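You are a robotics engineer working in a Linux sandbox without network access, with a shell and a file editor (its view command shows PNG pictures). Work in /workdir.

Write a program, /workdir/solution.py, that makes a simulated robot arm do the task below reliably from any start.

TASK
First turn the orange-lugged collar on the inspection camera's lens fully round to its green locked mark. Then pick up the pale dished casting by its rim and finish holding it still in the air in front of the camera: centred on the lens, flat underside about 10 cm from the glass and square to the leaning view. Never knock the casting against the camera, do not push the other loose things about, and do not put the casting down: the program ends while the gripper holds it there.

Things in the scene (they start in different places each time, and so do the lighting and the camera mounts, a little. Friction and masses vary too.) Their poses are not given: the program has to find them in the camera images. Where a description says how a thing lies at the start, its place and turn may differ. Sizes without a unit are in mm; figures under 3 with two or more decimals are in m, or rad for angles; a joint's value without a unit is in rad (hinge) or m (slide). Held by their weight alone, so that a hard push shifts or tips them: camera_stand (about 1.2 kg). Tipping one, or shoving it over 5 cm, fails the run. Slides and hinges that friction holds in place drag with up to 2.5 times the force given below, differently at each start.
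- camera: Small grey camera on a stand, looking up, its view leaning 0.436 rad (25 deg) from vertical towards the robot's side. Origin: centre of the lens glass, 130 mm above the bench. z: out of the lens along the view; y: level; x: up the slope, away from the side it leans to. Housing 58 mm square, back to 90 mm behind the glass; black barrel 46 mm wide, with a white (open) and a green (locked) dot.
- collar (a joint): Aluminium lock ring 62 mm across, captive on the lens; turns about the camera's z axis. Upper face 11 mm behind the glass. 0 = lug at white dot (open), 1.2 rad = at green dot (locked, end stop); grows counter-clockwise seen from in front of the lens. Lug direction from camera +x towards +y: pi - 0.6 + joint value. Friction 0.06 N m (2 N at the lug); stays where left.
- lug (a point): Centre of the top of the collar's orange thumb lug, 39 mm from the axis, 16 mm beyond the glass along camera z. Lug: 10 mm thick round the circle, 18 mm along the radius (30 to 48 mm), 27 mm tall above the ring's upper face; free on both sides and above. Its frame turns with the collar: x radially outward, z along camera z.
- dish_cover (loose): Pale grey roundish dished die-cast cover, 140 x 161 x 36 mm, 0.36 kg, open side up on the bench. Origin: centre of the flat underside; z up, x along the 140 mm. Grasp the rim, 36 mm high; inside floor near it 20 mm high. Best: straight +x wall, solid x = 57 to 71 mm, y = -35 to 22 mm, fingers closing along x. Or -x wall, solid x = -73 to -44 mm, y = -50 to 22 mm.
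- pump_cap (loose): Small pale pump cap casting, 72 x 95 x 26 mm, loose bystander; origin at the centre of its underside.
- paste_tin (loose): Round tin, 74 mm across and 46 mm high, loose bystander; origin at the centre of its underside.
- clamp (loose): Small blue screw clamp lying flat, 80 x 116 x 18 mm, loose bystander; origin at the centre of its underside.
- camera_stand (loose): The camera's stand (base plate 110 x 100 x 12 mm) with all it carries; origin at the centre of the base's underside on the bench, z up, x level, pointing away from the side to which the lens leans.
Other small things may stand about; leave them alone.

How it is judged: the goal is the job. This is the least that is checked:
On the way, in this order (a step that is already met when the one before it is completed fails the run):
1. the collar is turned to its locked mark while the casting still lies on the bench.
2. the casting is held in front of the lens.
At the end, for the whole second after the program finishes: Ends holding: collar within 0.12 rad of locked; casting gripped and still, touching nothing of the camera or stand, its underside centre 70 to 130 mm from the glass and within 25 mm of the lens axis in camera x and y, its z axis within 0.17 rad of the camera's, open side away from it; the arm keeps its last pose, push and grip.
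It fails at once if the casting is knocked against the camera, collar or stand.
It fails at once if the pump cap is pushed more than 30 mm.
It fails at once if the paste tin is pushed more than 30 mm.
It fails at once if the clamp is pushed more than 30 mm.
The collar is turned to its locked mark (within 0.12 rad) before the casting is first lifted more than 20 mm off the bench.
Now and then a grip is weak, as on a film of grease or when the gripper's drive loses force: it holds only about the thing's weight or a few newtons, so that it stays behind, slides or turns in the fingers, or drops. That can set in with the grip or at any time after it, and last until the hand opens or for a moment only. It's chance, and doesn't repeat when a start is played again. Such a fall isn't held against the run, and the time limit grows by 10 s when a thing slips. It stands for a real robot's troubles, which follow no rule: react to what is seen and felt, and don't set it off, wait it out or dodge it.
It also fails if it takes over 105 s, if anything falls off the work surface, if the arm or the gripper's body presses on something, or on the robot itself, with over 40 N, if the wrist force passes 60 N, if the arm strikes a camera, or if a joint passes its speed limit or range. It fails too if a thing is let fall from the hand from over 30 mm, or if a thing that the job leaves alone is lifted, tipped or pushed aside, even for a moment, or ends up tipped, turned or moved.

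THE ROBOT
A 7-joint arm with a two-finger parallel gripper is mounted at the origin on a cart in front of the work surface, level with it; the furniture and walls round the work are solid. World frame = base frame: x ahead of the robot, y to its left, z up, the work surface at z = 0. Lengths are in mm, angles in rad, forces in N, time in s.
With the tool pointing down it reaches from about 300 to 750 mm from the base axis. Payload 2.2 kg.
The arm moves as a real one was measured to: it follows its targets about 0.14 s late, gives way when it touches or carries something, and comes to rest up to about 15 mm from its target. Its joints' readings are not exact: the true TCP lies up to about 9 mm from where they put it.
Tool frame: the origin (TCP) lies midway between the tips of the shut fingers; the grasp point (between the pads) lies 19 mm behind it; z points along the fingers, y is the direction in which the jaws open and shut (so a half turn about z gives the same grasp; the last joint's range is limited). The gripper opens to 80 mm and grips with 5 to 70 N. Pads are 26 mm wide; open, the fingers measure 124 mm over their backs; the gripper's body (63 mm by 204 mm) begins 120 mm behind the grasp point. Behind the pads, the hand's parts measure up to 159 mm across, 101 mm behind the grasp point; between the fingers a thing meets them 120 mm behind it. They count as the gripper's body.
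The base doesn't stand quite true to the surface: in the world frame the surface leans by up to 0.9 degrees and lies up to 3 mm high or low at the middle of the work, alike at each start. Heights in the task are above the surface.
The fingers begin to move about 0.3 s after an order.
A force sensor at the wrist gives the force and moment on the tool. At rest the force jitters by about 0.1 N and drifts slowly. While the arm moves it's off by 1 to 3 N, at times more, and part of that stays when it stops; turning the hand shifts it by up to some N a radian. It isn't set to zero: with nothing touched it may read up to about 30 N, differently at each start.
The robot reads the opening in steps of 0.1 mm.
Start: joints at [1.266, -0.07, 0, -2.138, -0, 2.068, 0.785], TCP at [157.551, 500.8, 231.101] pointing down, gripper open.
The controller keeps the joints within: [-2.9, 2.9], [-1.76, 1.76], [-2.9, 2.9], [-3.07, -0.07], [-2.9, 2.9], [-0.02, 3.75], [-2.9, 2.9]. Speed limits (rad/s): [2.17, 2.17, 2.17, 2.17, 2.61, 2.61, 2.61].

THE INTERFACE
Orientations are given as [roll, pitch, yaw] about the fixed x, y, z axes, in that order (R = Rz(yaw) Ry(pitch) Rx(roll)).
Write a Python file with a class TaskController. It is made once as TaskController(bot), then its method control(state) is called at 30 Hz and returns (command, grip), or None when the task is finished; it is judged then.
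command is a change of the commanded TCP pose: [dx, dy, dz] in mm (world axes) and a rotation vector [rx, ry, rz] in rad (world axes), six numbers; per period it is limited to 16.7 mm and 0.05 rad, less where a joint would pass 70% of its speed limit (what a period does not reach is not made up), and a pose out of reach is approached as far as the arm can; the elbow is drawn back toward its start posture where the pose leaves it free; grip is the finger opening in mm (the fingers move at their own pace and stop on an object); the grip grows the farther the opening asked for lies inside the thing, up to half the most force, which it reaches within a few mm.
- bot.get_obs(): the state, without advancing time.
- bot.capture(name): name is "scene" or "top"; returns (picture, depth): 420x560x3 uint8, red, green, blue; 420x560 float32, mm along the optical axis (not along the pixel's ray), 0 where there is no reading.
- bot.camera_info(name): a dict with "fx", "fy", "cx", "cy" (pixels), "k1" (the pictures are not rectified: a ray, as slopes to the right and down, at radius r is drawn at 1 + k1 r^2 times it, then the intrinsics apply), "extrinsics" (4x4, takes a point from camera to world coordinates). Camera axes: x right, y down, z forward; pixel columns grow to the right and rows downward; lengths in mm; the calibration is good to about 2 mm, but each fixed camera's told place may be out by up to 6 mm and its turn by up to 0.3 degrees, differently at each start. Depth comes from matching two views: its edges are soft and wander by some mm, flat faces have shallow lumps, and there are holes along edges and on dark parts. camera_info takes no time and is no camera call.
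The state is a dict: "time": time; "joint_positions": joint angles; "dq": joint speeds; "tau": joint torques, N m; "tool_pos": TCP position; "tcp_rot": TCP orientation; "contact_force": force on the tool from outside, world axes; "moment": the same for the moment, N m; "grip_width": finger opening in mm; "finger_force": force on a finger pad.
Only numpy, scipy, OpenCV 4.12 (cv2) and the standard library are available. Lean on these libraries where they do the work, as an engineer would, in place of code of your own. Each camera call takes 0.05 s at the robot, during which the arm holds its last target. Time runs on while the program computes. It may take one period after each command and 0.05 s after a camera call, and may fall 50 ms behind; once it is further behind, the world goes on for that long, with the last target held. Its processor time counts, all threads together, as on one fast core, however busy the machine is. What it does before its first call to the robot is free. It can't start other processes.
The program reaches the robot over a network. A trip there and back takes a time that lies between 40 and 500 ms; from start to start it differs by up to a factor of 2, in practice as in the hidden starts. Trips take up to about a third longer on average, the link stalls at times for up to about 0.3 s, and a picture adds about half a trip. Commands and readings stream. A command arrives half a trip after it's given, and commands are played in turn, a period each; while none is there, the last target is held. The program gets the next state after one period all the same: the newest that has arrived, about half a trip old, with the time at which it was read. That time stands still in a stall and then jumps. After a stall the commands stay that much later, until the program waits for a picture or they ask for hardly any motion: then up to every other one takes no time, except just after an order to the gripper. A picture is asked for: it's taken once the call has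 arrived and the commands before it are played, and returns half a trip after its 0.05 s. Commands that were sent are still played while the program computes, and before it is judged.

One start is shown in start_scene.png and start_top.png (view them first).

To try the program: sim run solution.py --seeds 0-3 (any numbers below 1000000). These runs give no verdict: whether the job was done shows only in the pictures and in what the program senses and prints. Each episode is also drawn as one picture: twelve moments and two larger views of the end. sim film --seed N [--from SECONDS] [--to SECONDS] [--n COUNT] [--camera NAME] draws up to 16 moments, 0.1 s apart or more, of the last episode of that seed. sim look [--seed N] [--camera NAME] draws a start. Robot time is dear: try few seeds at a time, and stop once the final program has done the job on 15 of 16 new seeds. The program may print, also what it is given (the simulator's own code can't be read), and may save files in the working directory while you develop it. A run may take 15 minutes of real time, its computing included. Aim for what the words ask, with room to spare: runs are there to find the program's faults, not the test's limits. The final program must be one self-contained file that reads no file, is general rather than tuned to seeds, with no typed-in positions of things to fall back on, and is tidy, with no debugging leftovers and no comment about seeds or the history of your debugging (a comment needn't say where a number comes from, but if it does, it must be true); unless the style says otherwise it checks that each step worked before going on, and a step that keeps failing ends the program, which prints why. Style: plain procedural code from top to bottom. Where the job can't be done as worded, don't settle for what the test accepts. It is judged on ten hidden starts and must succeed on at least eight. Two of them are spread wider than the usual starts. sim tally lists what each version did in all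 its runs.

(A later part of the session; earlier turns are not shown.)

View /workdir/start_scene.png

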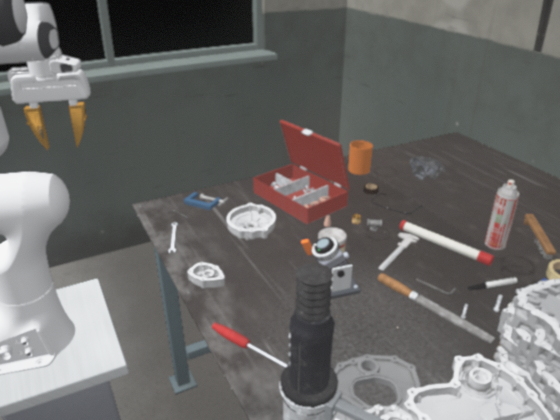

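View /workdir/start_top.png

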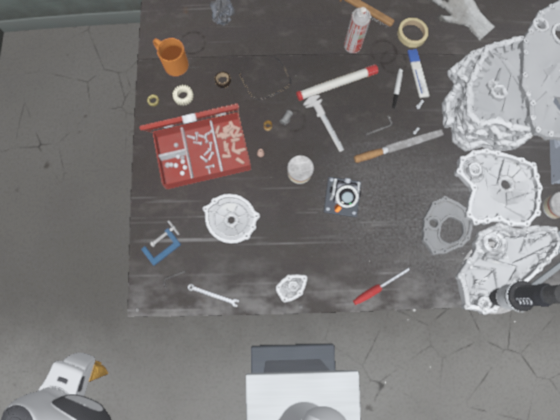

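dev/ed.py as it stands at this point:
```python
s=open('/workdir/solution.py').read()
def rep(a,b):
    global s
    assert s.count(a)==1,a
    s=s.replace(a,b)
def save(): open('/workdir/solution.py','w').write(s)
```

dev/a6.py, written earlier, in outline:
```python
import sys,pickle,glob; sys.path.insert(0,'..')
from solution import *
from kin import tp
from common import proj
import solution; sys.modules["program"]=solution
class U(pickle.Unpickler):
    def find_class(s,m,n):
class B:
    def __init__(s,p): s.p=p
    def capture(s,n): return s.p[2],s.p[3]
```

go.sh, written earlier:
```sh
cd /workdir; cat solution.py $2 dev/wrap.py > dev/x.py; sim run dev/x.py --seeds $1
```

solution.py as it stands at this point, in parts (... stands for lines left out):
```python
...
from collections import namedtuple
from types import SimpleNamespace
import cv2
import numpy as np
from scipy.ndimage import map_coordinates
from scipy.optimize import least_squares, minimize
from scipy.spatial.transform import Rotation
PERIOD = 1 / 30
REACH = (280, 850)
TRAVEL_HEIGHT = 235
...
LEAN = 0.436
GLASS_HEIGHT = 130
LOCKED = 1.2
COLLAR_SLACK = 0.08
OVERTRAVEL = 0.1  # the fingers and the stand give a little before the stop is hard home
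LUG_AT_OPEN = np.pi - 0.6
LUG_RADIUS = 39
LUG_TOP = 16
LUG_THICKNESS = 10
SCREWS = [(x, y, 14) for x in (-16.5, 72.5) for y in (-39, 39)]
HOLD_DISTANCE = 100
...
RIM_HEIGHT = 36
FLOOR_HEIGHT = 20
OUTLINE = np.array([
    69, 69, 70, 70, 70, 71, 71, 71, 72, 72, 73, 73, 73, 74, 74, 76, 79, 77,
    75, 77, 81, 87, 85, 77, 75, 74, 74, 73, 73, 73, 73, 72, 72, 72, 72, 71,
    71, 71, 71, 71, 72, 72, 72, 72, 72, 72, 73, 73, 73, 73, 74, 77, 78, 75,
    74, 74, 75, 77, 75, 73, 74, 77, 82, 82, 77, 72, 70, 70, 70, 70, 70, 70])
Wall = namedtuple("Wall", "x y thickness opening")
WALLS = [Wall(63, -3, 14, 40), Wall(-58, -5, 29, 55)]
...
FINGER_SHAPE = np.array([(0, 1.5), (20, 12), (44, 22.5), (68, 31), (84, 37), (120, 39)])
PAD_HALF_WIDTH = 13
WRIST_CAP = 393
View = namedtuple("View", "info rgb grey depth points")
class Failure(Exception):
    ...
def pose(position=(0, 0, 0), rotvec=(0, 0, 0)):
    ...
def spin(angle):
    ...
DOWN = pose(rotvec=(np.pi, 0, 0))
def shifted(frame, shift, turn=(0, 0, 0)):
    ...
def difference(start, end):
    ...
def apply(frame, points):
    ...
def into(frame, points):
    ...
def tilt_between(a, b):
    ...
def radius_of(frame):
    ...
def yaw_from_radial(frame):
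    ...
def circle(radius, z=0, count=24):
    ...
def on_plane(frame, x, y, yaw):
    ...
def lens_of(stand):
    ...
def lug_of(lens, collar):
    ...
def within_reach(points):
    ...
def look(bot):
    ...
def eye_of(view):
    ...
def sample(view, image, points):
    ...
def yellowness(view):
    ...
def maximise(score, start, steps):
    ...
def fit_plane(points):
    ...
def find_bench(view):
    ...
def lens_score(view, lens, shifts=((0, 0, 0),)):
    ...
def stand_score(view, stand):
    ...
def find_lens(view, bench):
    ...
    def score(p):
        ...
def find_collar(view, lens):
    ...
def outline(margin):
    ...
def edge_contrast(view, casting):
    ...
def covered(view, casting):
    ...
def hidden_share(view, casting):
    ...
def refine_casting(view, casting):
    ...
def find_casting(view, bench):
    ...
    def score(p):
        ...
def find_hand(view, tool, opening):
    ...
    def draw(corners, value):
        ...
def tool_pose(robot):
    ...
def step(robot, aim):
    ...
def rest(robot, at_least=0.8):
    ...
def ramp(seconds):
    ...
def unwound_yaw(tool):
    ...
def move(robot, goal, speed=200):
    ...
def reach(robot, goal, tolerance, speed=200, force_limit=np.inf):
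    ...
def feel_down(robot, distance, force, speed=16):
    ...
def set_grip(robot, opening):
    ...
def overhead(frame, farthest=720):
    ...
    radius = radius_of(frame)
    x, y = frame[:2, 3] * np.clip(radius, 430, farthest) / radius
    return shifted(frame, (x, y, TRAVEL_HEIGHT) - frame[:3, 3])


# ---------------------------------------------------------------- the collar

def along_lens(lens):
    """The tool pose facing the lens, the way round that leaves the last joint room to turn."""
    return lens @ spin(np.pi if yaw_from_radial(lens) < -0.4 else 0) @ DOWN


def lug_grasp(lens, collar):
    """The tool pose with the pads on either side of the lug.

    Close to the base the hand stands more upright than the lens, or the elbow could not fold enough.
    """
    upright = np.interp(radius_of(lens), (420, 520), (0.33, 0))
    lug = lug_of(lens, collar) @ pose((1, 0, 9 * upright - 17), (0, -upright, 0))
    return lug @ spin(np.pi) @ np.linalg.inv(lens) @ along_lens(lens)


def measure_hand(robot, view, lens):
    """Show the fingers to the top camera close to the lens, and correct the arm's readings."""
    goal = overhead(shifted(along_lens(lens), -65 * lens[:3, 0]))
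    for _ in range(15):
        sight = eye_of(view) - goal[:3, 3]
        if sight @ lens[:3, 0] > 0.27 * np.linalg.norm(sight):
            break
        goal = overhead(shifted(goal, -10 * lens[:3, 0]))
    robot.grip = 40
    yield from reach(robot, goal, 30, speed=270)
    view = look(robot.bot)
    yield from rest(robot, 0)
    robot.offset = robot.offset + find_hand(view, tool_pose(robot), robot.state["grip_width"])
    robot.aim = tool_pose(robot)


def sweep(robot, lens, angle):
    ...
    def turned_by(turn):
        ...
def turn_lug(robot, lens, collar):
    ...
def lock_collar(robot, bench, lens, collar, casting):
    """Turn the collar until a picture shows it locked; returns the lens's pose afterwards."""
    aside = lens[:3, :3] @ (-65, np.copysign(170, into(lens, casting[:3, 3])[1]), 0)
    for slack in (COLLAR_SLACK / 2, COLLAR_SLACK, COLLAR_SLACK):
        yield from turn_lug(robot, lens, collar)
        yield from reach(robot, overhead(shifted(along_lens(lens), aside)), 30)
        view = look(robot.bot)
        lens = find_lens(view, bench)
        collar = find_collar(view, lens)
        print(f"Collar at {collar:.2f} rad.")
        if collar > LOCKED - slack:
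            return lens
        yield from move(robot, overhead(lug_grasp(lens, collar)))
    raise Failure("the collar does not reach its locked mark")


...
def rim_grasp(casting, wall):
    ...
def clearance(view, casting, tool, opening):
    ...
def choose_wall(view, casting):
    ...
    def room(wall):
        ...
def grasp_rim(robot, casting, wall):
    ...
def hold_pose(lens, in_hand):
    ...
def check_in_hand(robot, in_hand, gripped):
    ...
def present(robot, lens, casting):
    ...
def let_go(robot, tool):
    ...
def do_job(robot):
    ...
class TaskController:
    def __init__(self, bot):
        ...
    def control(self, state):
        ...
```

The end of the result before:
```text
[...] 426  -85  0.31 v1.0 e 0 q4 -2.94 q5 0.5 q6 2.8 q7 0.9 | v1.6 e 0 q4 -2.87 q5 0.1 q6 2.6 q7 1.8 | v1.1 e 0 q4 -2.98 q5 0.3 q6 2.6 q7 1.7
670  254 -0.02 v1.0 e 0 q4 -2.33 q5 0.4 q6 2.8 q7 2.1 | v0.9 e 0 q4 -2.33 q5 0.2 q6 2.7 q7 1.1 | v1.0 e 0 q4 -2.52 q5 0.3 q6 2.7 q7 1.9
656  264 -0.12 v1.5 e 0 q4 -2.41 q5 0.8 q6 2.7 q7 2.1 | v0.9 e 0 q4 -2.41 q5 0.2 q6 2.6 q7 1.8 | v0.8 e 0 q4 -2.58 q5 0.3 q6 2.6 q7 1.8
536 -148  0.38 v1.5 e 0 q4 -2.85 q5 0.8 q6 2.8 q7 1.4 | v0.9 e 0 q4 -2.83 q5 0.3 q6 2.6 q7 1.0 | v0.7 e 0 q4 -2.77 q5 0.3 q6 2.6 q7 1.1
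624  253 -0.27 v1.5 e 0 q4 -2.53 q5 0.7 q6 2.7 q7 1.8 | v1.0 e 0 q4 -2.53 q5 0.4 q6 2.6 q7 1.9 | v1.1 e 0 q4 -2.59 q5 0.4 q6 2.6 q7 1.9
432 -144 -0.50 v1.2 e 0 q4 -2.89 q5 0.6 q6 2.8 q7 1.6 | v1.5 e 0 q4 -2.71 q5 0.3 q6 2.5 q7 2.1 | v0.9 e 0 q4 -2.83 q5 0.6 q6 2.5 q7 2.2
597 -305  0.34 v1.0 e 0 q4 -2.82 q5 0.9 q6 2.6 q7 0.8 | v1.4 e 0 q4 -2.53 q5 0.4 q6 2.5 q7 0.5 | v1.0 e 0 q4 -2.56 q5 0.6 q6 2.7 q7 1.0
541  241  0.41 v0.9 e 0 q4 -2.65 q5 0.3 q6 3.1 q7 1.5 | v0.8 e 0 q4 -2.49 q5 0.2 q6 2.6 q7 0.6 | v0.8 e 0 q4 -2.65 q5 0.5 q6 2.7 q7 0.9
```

```bash
cd /workdir/dev; python3 - <<'E'
from ed import *
import ed
rep('''def along_lens(lens):
    """The tool pose facing the lens, the way round that leaves the last joint room to turn."""
    return lens @ spin(np.pi if yaw_from_radial(lens) < -0.4 else 0) @ DOWN
''','''def facing(lens):
    """The tool's turn in the lens's frame to face it, the way round that leaves the last joint room."""
    return spin(np.pi if yaw_from_radial(lens) < -0.4 else 0) @ DOWN
''')
rep('lug @ spin(np.pi) @ np.linalg.inv(lens) @ along_lens(lens)','lug @ spin(np.pi) @ facing(lens)')
rep('overhead(shifted(along_lens(lens), -65 * lens[:3, 0]))','overhead(lens @ pose((-65, 0, 0)) @ facing(lens))')
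rep('aside = lens[:3, :3] @ (-65, np.copysign(170, into(lens, casting[:3, 3])[1]), 0)','aside = pose((-65, np.copysign(170, into(lens, casting[:3, 3])[1]), 0))')
rep('overhead(shifted(along_lens(lens), aside))','overhead(lens @ aside @ facing(lens))')
ed.s=ed.s.replace('speed=270','speed=240')
save()
E
bash go.sh 4,7,8,11,14 | grep -v -e drawn -e measure_hand -e choose_wall.*63
```

```text
seed 4: ran (53.54 s, 0.43 s of it while the program computed)
  peaks (forces smoothed over 0.04 s; joint_speed as a share of its limit): {'wrist_N': 10.27, 'joint_speed': 0.52}
  printed:
       0 find_lens [509.7 198.6 122.8] yaw -0.301
       0 find_collar 0.43
       0 find_casting [564.6 -67.9  -7.1] yaw -2.867
       5.5 find_hand [ -6.16    7.574 -12.142]
       18.4 sweep dFmax [ 3.6  3.7 10.4] w 7.5 ff 35.1 q [ 0.4 -0.1  0.  -2.6 -0.8  2.8 -1.6]
       23.4 find_lens [520.5 197.1 122.7] yaw -0.193
       23.4 find_collar 1.17
    Collar at 1.17 rad.
       37.9 grasp_rim at [60.8 -0.9 14.8] w 12.0 ff 35.0 q [-0.2  0.3  0.  -2.3 -0.   2.6  1.9]
         seen tilt [ 0.022 -0.011]
       43.4 check_in_hand inhand [  6.8 -63.5  18.2] tilt [ 0.013 -0.008] w 12.1 ff 35.0 q [-0.1 -0.3 -0.1 -2.5 -0.   2.6  0.9]
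         seen tilt [-0.004  0.01 ]
       51.3 check_in_hand inhand [  7.6 -62.7  17.2] tilt [ 0.013 -0.008] w 12.1 ff 35.0 q [ 0.2 -0.5  0.2 -2.7 -0.2  2.6  1.7]
    Casting 2.2 mm and 0.010 rad from its place.
    Done: the collar is locked and the casting is held in front of the lens.
       tag 369.92 qmin [-0.38 -0.68 -0.31 -2.8  -0.84  2.03 -1.78] qmax [ 1.27  0.26  0.37 -2.14  0.03  2.77  1.93]
seed 7: ran (73.33 s, 0.65 s of it while the program computed)
  peaks (forces smoothed over 0.04 s; joint_speed as a share of its limit): {'wrist_N': 8.48, 'joint_speed': 0.57}
  printed:
       0 find_lens [598.8 -33.8 128.2] yaw -0.192
       0 find_collar 0.085
       0 find_casting [514.3 229.3  -2.5] yaw -0.849
       6.5 find_hand [-2.429  2.472 -8.191]
       23.8 sweep dFmax [7.4 2.8 7.2] w 7.6 ff 35.3 q [-0.1  0.  -0.  -2.6 -0.3  3.   0.4]
       28.9 find_lens [607.2 -34.1 128.1] yaw -0.077
       28.9 find_collar 1.153
    Collar at 1.15 rad.
       42.0 sweep dFmax [2.9 0.6 4.7] w 7.5 ff 35.1 q [-0.1  0.  -0.  -2.5  0.   3.   0. ]
       48.0 find_lens [609.5 -36.  128.1] yaw -0.032
       48.0 find_collar 1.254
    Collar at 1.25 rad.
       58.9 grasp_rim at [66.2 -2.2 14.4] w 12.0 ff 35.0 q [ 0.3  0.4  0.  -2.1 -0.   2.5  0.4]
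         seen tilt [ 0.001 -0.012]
       65.0 check_in_hand inhand [  6.4 -61.8  16.1] tilt [0.003 0.015] w 12.0 ff 35.0 q [ 0.3 -0.4  0.2 -2.6 -0.2  2.6  1.9]
         seen tilt [-0.004  0.007]
       70.8 check_in_hand inhand [  9.5 -66.2  15.5] tilt [0.003 0.015] w 12.0 ff 35.0 q [-0.  -0.3 -0.2 -2.6 -0.   2.7  1.1]
    Casting 5.1 mm and 0.008 rad from its place.
    Done: the collar is locked and the casting is held in front of the lens.
       tag 368.75 qmin [-0.11 -0.51 -0.32 -2.64 -0.42  2.02  0.02] qmax [ 1.27  0.41  0.38 -1.92  0.05  3.04  1.89]
seed 8: ran (68.13 s, 0.65 s of it while the program computed)
  peaks (forces smoothed over 0.04 s; joint_speed as a share of its limit): {'wrist_N': 9.05, 'joint_speed': 0.42}
  printed:
       0 find_lens [554.2 143.4 134.5] yaw 0.204
       0 find_collar 0.069
       0 find_casting [ 568.3 -168.8    5.7] yaw -1.096
       5.7 find_hand [-3.278 -0.159 -2.542]
       20.4 sweep dFmax [5.2 5.8 6.2] w 7.5 ff 35.3 q [ 0.3 -0.  -0.1 -2.7  0.   3.1  0.1]
       25.8 find_lens [559.1 142.4 134.4] yaw 0.333
       25.8 find_collar 1.126
    Collar at 1.13 rad.
       38.2 sweep dFmax [2.7 1.6 4.7] w 7.5 ff 35.1 q [ 0.3 -0.  -0.  -2.6  0.3  3.  -0.3]
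       43.3 find_lens [562.4 142.4 134.4] yaw 0.388
       43.3 find_collar 1.197
    Collar at 1.20 rad.
       53.7 grasp_rim at [64.4 -2.8 13.2] w 12.0 ff 35.0 q [-0.3  0.5 -0.  -1.9  0.   2.4 -0.1]
         seen tilt [ 0.    -0.001]
       59.0 check_in_hand inhand [  6.2 -66.9  17.4] tilt [0.004 0.004] w 12.0 ff 35.0 q [-0.5 -0.  -0.1 -2.2  0.5  2.4  0. ]
         seen tilt [0.017 0.019]
       65.9 check_in_hand inhand [  3.3 -65.3  16.3] tilt [0.004 0.004] w 12.0 ff 35.0 q [ 0.1 -0.4  0.  -2.6  0.3  2.6  0.7]
    Casting 3.1 mm and 0.003 rad from its place.
    Done: the collar is locked and the casting is held in front of the lens.
       tag 343.75 qmin [-0.45 -0.48 -0.3  -2.7  -0.31  1.95 -0.33] qmax [ 1.27  0.54  0.25 -1.67  0.46  3.07  1.64]
seed 11: ran (28.47 s, 0.44 s of it while the program computed)
  peaks (forces smoothed over 0.04 s; joint_speed as a share of its limit): {'wrist_N': 13.26, 'joint_speed': 0.48}
  printed:
       0 find_lens [418.3 180.3 129.1] yaw -0.324
       0 find_collar 0.073
       0 find_casting [483.3 -63.8  -0.9] yaw 0.045
       5.5 find_hand [-11.461   2.265  -8.346]
       20.3 sweep dFmax [ 4.6  6.1 11.7] w 7.2 ff 35.1 q [ 0.5 -0.3  0.  -2.7 -0.4  2.5 -1.8]
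    Giving up: the inspection camera's lens is not in view
       tag 345.57 qmin [ 0.22 -0.61 -0.25 -2.75 -0.62  2.07 -1.89] qmax [ 1.27 -0.07  0.1  -2.14  0.    2.72  0.79]
seed 14: ran (51.23 s, 0.54 s of it while the program computed)
  peaks (forces smoothed over 0.04 s; joint_speed as a share of its limit): {'wrist_N': 5.55, 'joint_speed': 0.45}
  printed:
       0 find_lens [ 609.9 -249.2  130.8] yaw 0.263
       0 find_collar 0.409
       0 find_casting [648.6  87.4  -0.7] yaw -3.074
       6.4 find_hand [ 1.288 10.626 -6.368]
       21.3 sweep dFmax [3.4 1.4 4.7] w 7.5 ff 35.2 q [-0.7  0.3  0.2 -2.1  0.5  2.7 -1.1]
       26.8 find_lens [ 613.4 -249.8  130.8] yaw 0.316
       26.8 find_collar 1.205
    Collar at 1.20 rad.
       37.9 grasp_rim at [63.  -0.7 14. ] w 12.0 ff 35.0 q [ 0.1  0.4  0.  -2.1 -0.   2.5 -0.7]
         seen tilt [-0.028  0.026]
       42.9 check_in_hand inhand [-6.3 58.9 15.4] tilt [-0.014  0.01 ] w 12.0 ff 35.0 q [ 0.1 -0.3  0.  -2.5  0.1  2.6  0.1]
         seen tilt [0.008 0.034]
       49.3 check_in_hand inhand [-3.8 61.  15.7] tilt [-0.014  0.01 ] w 12.0 ff 35.0 q [-0.3 -0.1 -0.2 -2.3  0.4  2.5 -0.9]
    Casting 2.2 mm and 0.002 rad from its place.
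    Done: the collar is locked and the casting is held in front of the lens.
       tag 344.40 qmin [-0.71 -0.75 -0.94 -2.76 -0.35  2.02 -1.15] qmax [ 1.27  0.42  0.24 -1.9   0.67  2.67  0.79]
5 run
```

```bash
cd /workdir/dev; python3 a5.py 368.75 343.75 369.92; python3 - <<'E'
from a6 import *
LOG,PICS,EV=U(open('../data/r_345.57.pkl','rb')).load()
LOG2,P2,EV2=U(open('../data/r_368.75.pkl','rb')).load()
a=cv2.imread('../pics/a.png')
b=np.hstack([cv2.resize(p[2][110:380,130:400,::-1],(600,600),interpolation=cv2.INTER_CUBIC) for p in(PICS[2],P2[2],P2[3])])
cv2.imwrite('../pics/a.png',np.vstack([a,b]))
for tag in('368.75','343.75','369.92'):
    LOG,PICS,EV=U(open(f'../data/r_{tag}.pkl','rb')).load(); _,i,j,(L,ang)=[e for e in EV if e[0]=='sweep'][0]; off=LOG[i][2]; S=shifted(tp(LOG[i][0]),off); print(tag)
    for k in list(range(i,j,16))+[j+45]:
        s=LOG[k][0];T=shifted(tp(s),off); t=difference(S,T)[1]@L[:3,2]; G=L@spin(t)@np.linalg.inv(L)@S; sh,tn=difference(G,T)
        print(k-i,round(t,2),'drift w',sh.round(1),'tilt',tn.round(3),'dtau',(s['tau']-LOG[i][0]['tau']).round(1),s['joint_positions'].round(2))
E
```

View /workdir/pics/a.png

```text
368.75
0 0.0 drift w [ 0. -0.  0.] tilt [0. 0. 0.] dtau [0. 0. 0. 0. 0. 0. 0.] [-0.03  0.02 -0.01 -2.53 -0.42  2.97  1.85]
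16 0.0 drift w [-0.  0. -0.] tilt [-0.  0. -0.] dtau [ 0.   0.  -0.  -0.  -0.   0.1  0. ] [-0.03  0.02 -0.02 -2.53 -0.42  2.97  1.85]
32 0.0 drift w [ 1.3 -0.1 -0.2] tilt [ 0.002 -0.005  0.001] dtau [ 0.   2.  -0.  -1.  -0.9 -0.1  0.1] [-0.02  0.02 -0.02 -2.53 -0.42  2.98  1.85]
48 0.01 drift w [ 1.5  0.  -0.1] tilt [ 0.001 -0.005  0.001] dtau [ 0.   2.  -0.  -1.1 -0.9 -0.1 -0.5] [-0.02  0.02 -0.03 -2.53 -0.42  2.98  1.85]
64 0.07 drift w [ 3.5 -0.4  0.1] tilt [ 0.    -0.007  0.001] dtau [-0.2  1.9  0.3 -1.7 -0.7 -0.2 -0.5] [-0.02  0.03 -0.03 -2.53 -0.42  2.98  1.78]
80 0.17 drift w [ 5.3 -0.1  0.1] tilt [-0.002 -0.006 -0.   ] dtau [-0.8  1.8  0.5 -2.3 -0.3 -0.1 -0.5] [-0.02  0.03 -0.04 -2.53 -0.42  2.99  1.68]
96 0.29 drift w [ 7.   0.5 -0. ] tilt [-0.004 -0.006 -0.001] dtau [-1.5  1.7  0.7 -2.9  0.2 -0.1 -0.6] [-0.02  0.03 -0.04 -2.54 -0.42  2.99  1.55]
112 0.42 drift w [ 8.1  0.9 -0.3] tilt [-0.004 -0.01  -0.001] dtau [-1.7  1.8  0.9 -3.3  0.7 -0.4 -0.5] [-0.03  0.03 -0.04 -2.54 -0.42  3.    1.41]
128 0.6 drift w [ 8.9  1.  -0.6] tilt [-0.001 -0.014  0.001] dtau [-2.1  1.8  1.1 -3.9  0.7 -0.6 -0.5] [-0.04  0.03 -0.04 -2.55 -0.39  3.01  1.19]
144 0.76 drift w [ 9.1  1.  -1. ] tilt [ 0.    -0.017  0.002] dtau [-2.2  1.8  1.1 -4.5  0.7 -0.8 -0.5] [-0.06  0.03 -0.04 -2.55 -0.36  3.03  0.98]
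160 0.91 drift w [ 8.8  1.1 -1.3] tilt [ 0.002 -0.02   0.003] dtau [-2.3  1.9  0.9 -4.9  0.6 -1.  -0.5] [-0.07  0.03 -0.03 -2.56 -0.33  3.03  0.79]
176 1.04 drift w [ 8.1  1.2 -1.6] tilt [ 0.003 -0.021  0.003] dtau [-2.4  2.1  0.9 -4.8  0.6 -1.1 -0.5] [-0.08  0.03 -0.03 -2.56 -0.29  3.04  0.63]
192 1.13 drift w [ 7.2  1.2 -2. ] tilt [ 0.004 -0.022  0.004] dtau [-2.5  2.4  0.9 -4.6  0.6 -1.1 -0.5] [-0.09  0.03 -0.03 -2.56 -0.27  3.04  0.51]
208 1.19 drift w [ 6.5  1.2 -2.2] tilt [ 0.004 -0.023  0.004] dtau [-2.6  2.6  0.7 -4.5  0.6 -1.1 -0.5] [-0.09  0.03 -0.03 -2.56 -0.26  3.04  0.44]
224 1.21 drift w [ 6.3  1.2 -2.3] tilt [ 0.004 -0.023  0.004] dtau [-2.5  2.8  0.5 -4.6  0.6 -1.2 -0.5] [-0.09  0.03 -0.03 -2.56 -0.25  3.04  0.41]
274 1.22 drift w [-1.3  1.2 -9.1] tilt [ 0.007 -0.003  0.004] dtau [-2.2 -0.5  0.4 -2.1  0.7 -0.4 -0.3] [-0.09  0.03 -0.02 -2.57 -0.23  3.03  0.38]
343.75
0 0.0 drift w [-0. -0. -0.] tilt [-0.  0.  0.] dtau [0. 0. 0. 0. 0. 0. 0.] [ 0.23 -0.06  0.04 -2.64 -0.23  3.01  1.61]
16 0.0 drift w [-0.  0. -0.] tilt [-0. -0. -0.] dtau [-0.2  0.7 -0.1 -0.2 -0.1  0.   0. ] [ 0.23 -0.06  0.04 -2.64 -0.24  3.01  1.62]
32 0.0 drift w [ 1.3  0.6 -0.2] tilt [-0.001 -0.008 -0.001] dtau [-0.2  1.9 -0.2 -0.9 -0.  -0.2 -0.2] [ 0.23 -0.05  0.04 -2.64 -0.26  3.02  1.64]
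48 0.01 drift w [ 1.9  0.8 -0.1] tilt [-0.    -0.009 -0.001] dtau [ 0.1  1.9 -0.2 -1.3 -0.  -0.3 -0.8] [ 0.23 -0.05  0.04 -2.64 -0.27  3.02  1.63]
64 0.09 drift w [4.2 0.3 0.1] tilt [-0.001 -0.011 -0.002] dtau [ 0.3  1.7 -0.2 -2.   0.6 -0.4 -0.9] [ 0.23 -0.05  0.03 -2.64 -0.27  3.02  1.55]
80 0.19 drift w [6.5 0.1 0.2] tilt [-0.004 -0.012 -0.003] dtau [ 0.4  1.6 -0.1 -2.6  1.3 -0.3 -0.8] [ 0.23 -0.05  0.02 -2.64 -0.27  3.03  1.44]
96 0.3 drift w [7.5 0.3 0.1] tilt [-0.003 -0.015 -0.003] dtau [ 0.5  1.6 -0.2 -3.   1.6 -0.4 -0.9] [ 0.23 -0.05  0.01 -2.64 -0.26  3.04  1.31]
112 0.48 drift w [ 8.3  0.5 -0.1] tilt [ 0.001 -0.019 -0.001] dtau [ 1.1  1.7 -0.3 -3.7  1.6 -0.7 -0.8] [ 0.23 -0.05 -0.   -2.65 -0.22  3.05  1.08]
128 0.63 drift w [ 8.4  0.7 -0.3] tilt [ 0.004 -0.021 -0.   ] dtau [ 1.1  1.7 -0.2 -4.1  1.6 -0.8 -0.8] [ 0.24 -0.05 -0.01 -2.66 -0.18  3.06  0.88]
144 0.8 drift w [ 8.2  1.2 -0.3] tilt [ 0.007 -0.024  0.001] dtau [ 1.2  1.9 -0.2 -4.7  1.5 -1.  -0.8] [ 0.25 -0.05 -0.03 -2.66 -0.13  3.07  0.66]
160 0.93 drift w [ 7.3  1.2 -0.7] tilt [ 0.008 -0.025  0.002] dtau [ 1.2  2.1 -0.2 -4.8  1.4 -1.2 -0.8] [ 0.26 -0.05 -0.04 -2.66 -0.09  3.07  0.49]
176 1.06 drift w [ 5.9  1.1 -1.1] tilt [ 0.011 -0.026  0.003] dtau [ 1.2  2.3 -0.3 -4.4  1.4 -1.3 -0.9] [ 0.26 -0.05 -0.05 -2.66 -0.05  3.07  0.31]
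192 1.14 drift w [ 4.8  1.  -1.4] tilt [ 0.012 -0.028  0.003] dtau [ 1.1  2.4 -0.2 -4.1  1.4 -1.4 -0.9] [ 0.26 -0.05 -0.05 -2.66 -0.02  3.07  0.2 ]
208 1.2 drift w [ 3.9  1.1 -1.7] tilt [ 0.013 -0.029  0.004] dtau [ 0.8  2.6  0.2 -3.9  1.3 -1.4 -0.9] [ 0.26 -0.05 -0.05 -2.66  0.    3.07  0.12]
224 1.21 drift w [ 3.7  1.1 -1.8] tilt [ 0.014 -0.029  0.004] dtau [ 0.3  2.7  0.5 -3.9  1.3 -1.5 -0.9] [ 0.26 -0.05 -0.05 -2.66  0.01  3.07  0.1 ]
276 1.22 drift w [-2.1  0.4 -6.9] tilt [ 0.01  -0.008  0.004] dtau [-0.7 -0.3  1.3 -2.1  1.2 -0.7 -0.7] [ 0.26 -0.05 -0.05 -2.66  0.01  3.05  0.09]
369.92
0 0.0 drift w [-0.  0. -0.] tilt [-0.  0.  0.] dtau [0. 0. 0. 0. 0. 0. 0.] [ 0.47 -0.05  0.02 -2.53 -0.75  2.67 -0.75]
16 0.0 drift w [ 0.  0. -0.] tilt [-0. -0. -0.] dtau [-0.1  0.2 -0.1 -0.1  0.   0.   0.1] [ 0.47 -0.05  0.02 -2.53 -0.75  2.67 -0.75]
32 0.0 drift w [ 1.2  0.8 -0.2] tilt [-0.001 -0.009  0.001] dtau [-0.5  1.9 -0.7 -1.1 -0.1 -0.1 -0.2] [ 0.47 -0.05  0.02 -2.53 -0.77  2.68 -0.73]
48 0.02 drift w [ 2.1  1.1 -0.1] tilt [-0.002 -0.013  0.001] dtau [-0.4  1.8 -0.6 -1.7 -0.2 -0.1 -1. ] [ 0.47 -0.05  0.02 -2.53 -0.78  2.68 -0.74]
64 0.11 drift w [ 5.2  1.2 -0.2] tilt [-0.005 -0.014 -0.   ] dtau [-0.4  1.6 -0.4 -2.5 -0.2 -0.  -0.9] [ 0.47 -0.05  0.01 -2.53 -0.79  2.68 -0.83]
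80 0.21 drift w [ 8.3  2.  -0.4] tilt [-0.004 -0.016  0.   ] dtau [-0.3  1.3 -0.2 -3.4 -0.1 -0.1 -1. ] [ 0.46 -0.05  0.01 -2.54 -0.8   2.69 -0.93]
96 0.36 drift w [11.7  3.2 -0.7] tilt [-0.001 -0.019  0.002] dtau [-0.2  1.4 -0.1 -4.5 -0.1 -0.3 -1. ] [ 0.45 -0.05  0.   -2.54 -0.81  2.7  -1.09]
112 0.51 drift w [11.6  3.4 -0.9] tilt [ 0.003 -0.021  0.004] dtau [-0.1  1.9 -0.1 -5.2 -0.  -0.5 -0.9] [ 0.44 -0.06 -0.   -2.56 -0.82  2.72 -1.23]
128 0.64 drift w [11.4  3.6 -1.1] tilt [ 0.008 -0.025  0.007] dtau [-0.1  2.4 -0.  -6.   0.  -0.8 -1. ] [ 0.43 -0.07 -0.01 -2.57 -0.83  2.74 -1.37]
144 0.74 drift w [11.1  3.5 -1.5] tilt [ 0.012 -0.026  0.009] dtau [-0.3  2.8 -0.1 -6.2  0.  -1.  -1. ] [ 0.42 -0.08 -0.01 -2.58 -0.84  2.75 -1.47]
160 0.81 drift w [11.   3.2 -1.7] tilt [ 0.015 -0.028  0.011] dtau [-0.7  3.3 -0.1 -6.3  0.  -1.1 -0.9] [ 0.4  -0.08 -0.01 -2.59 -0.84  2.76 -1.56]
176 0.84 drift w [11.   2.7 -1.9] tilt [ 0.018 -0.03   0.012] dtau [-1.   3.7  0.3 -6.5  0.  -1.3 -0.9] [ 0.4  -0.08 -0.01 -2.59 -0.84  2.77 -1.58]
232 0.86 drift w [ -0.1  -6.  -12.9] tilt [ 0.008 -0.009  0.005] dtau [-0.1  0.   1.  -2.4  1.8 -0.4 -0.8] [ 0.36 -0.08  0.02 -2.62 -0.84  2.77 -1.6 ]
```

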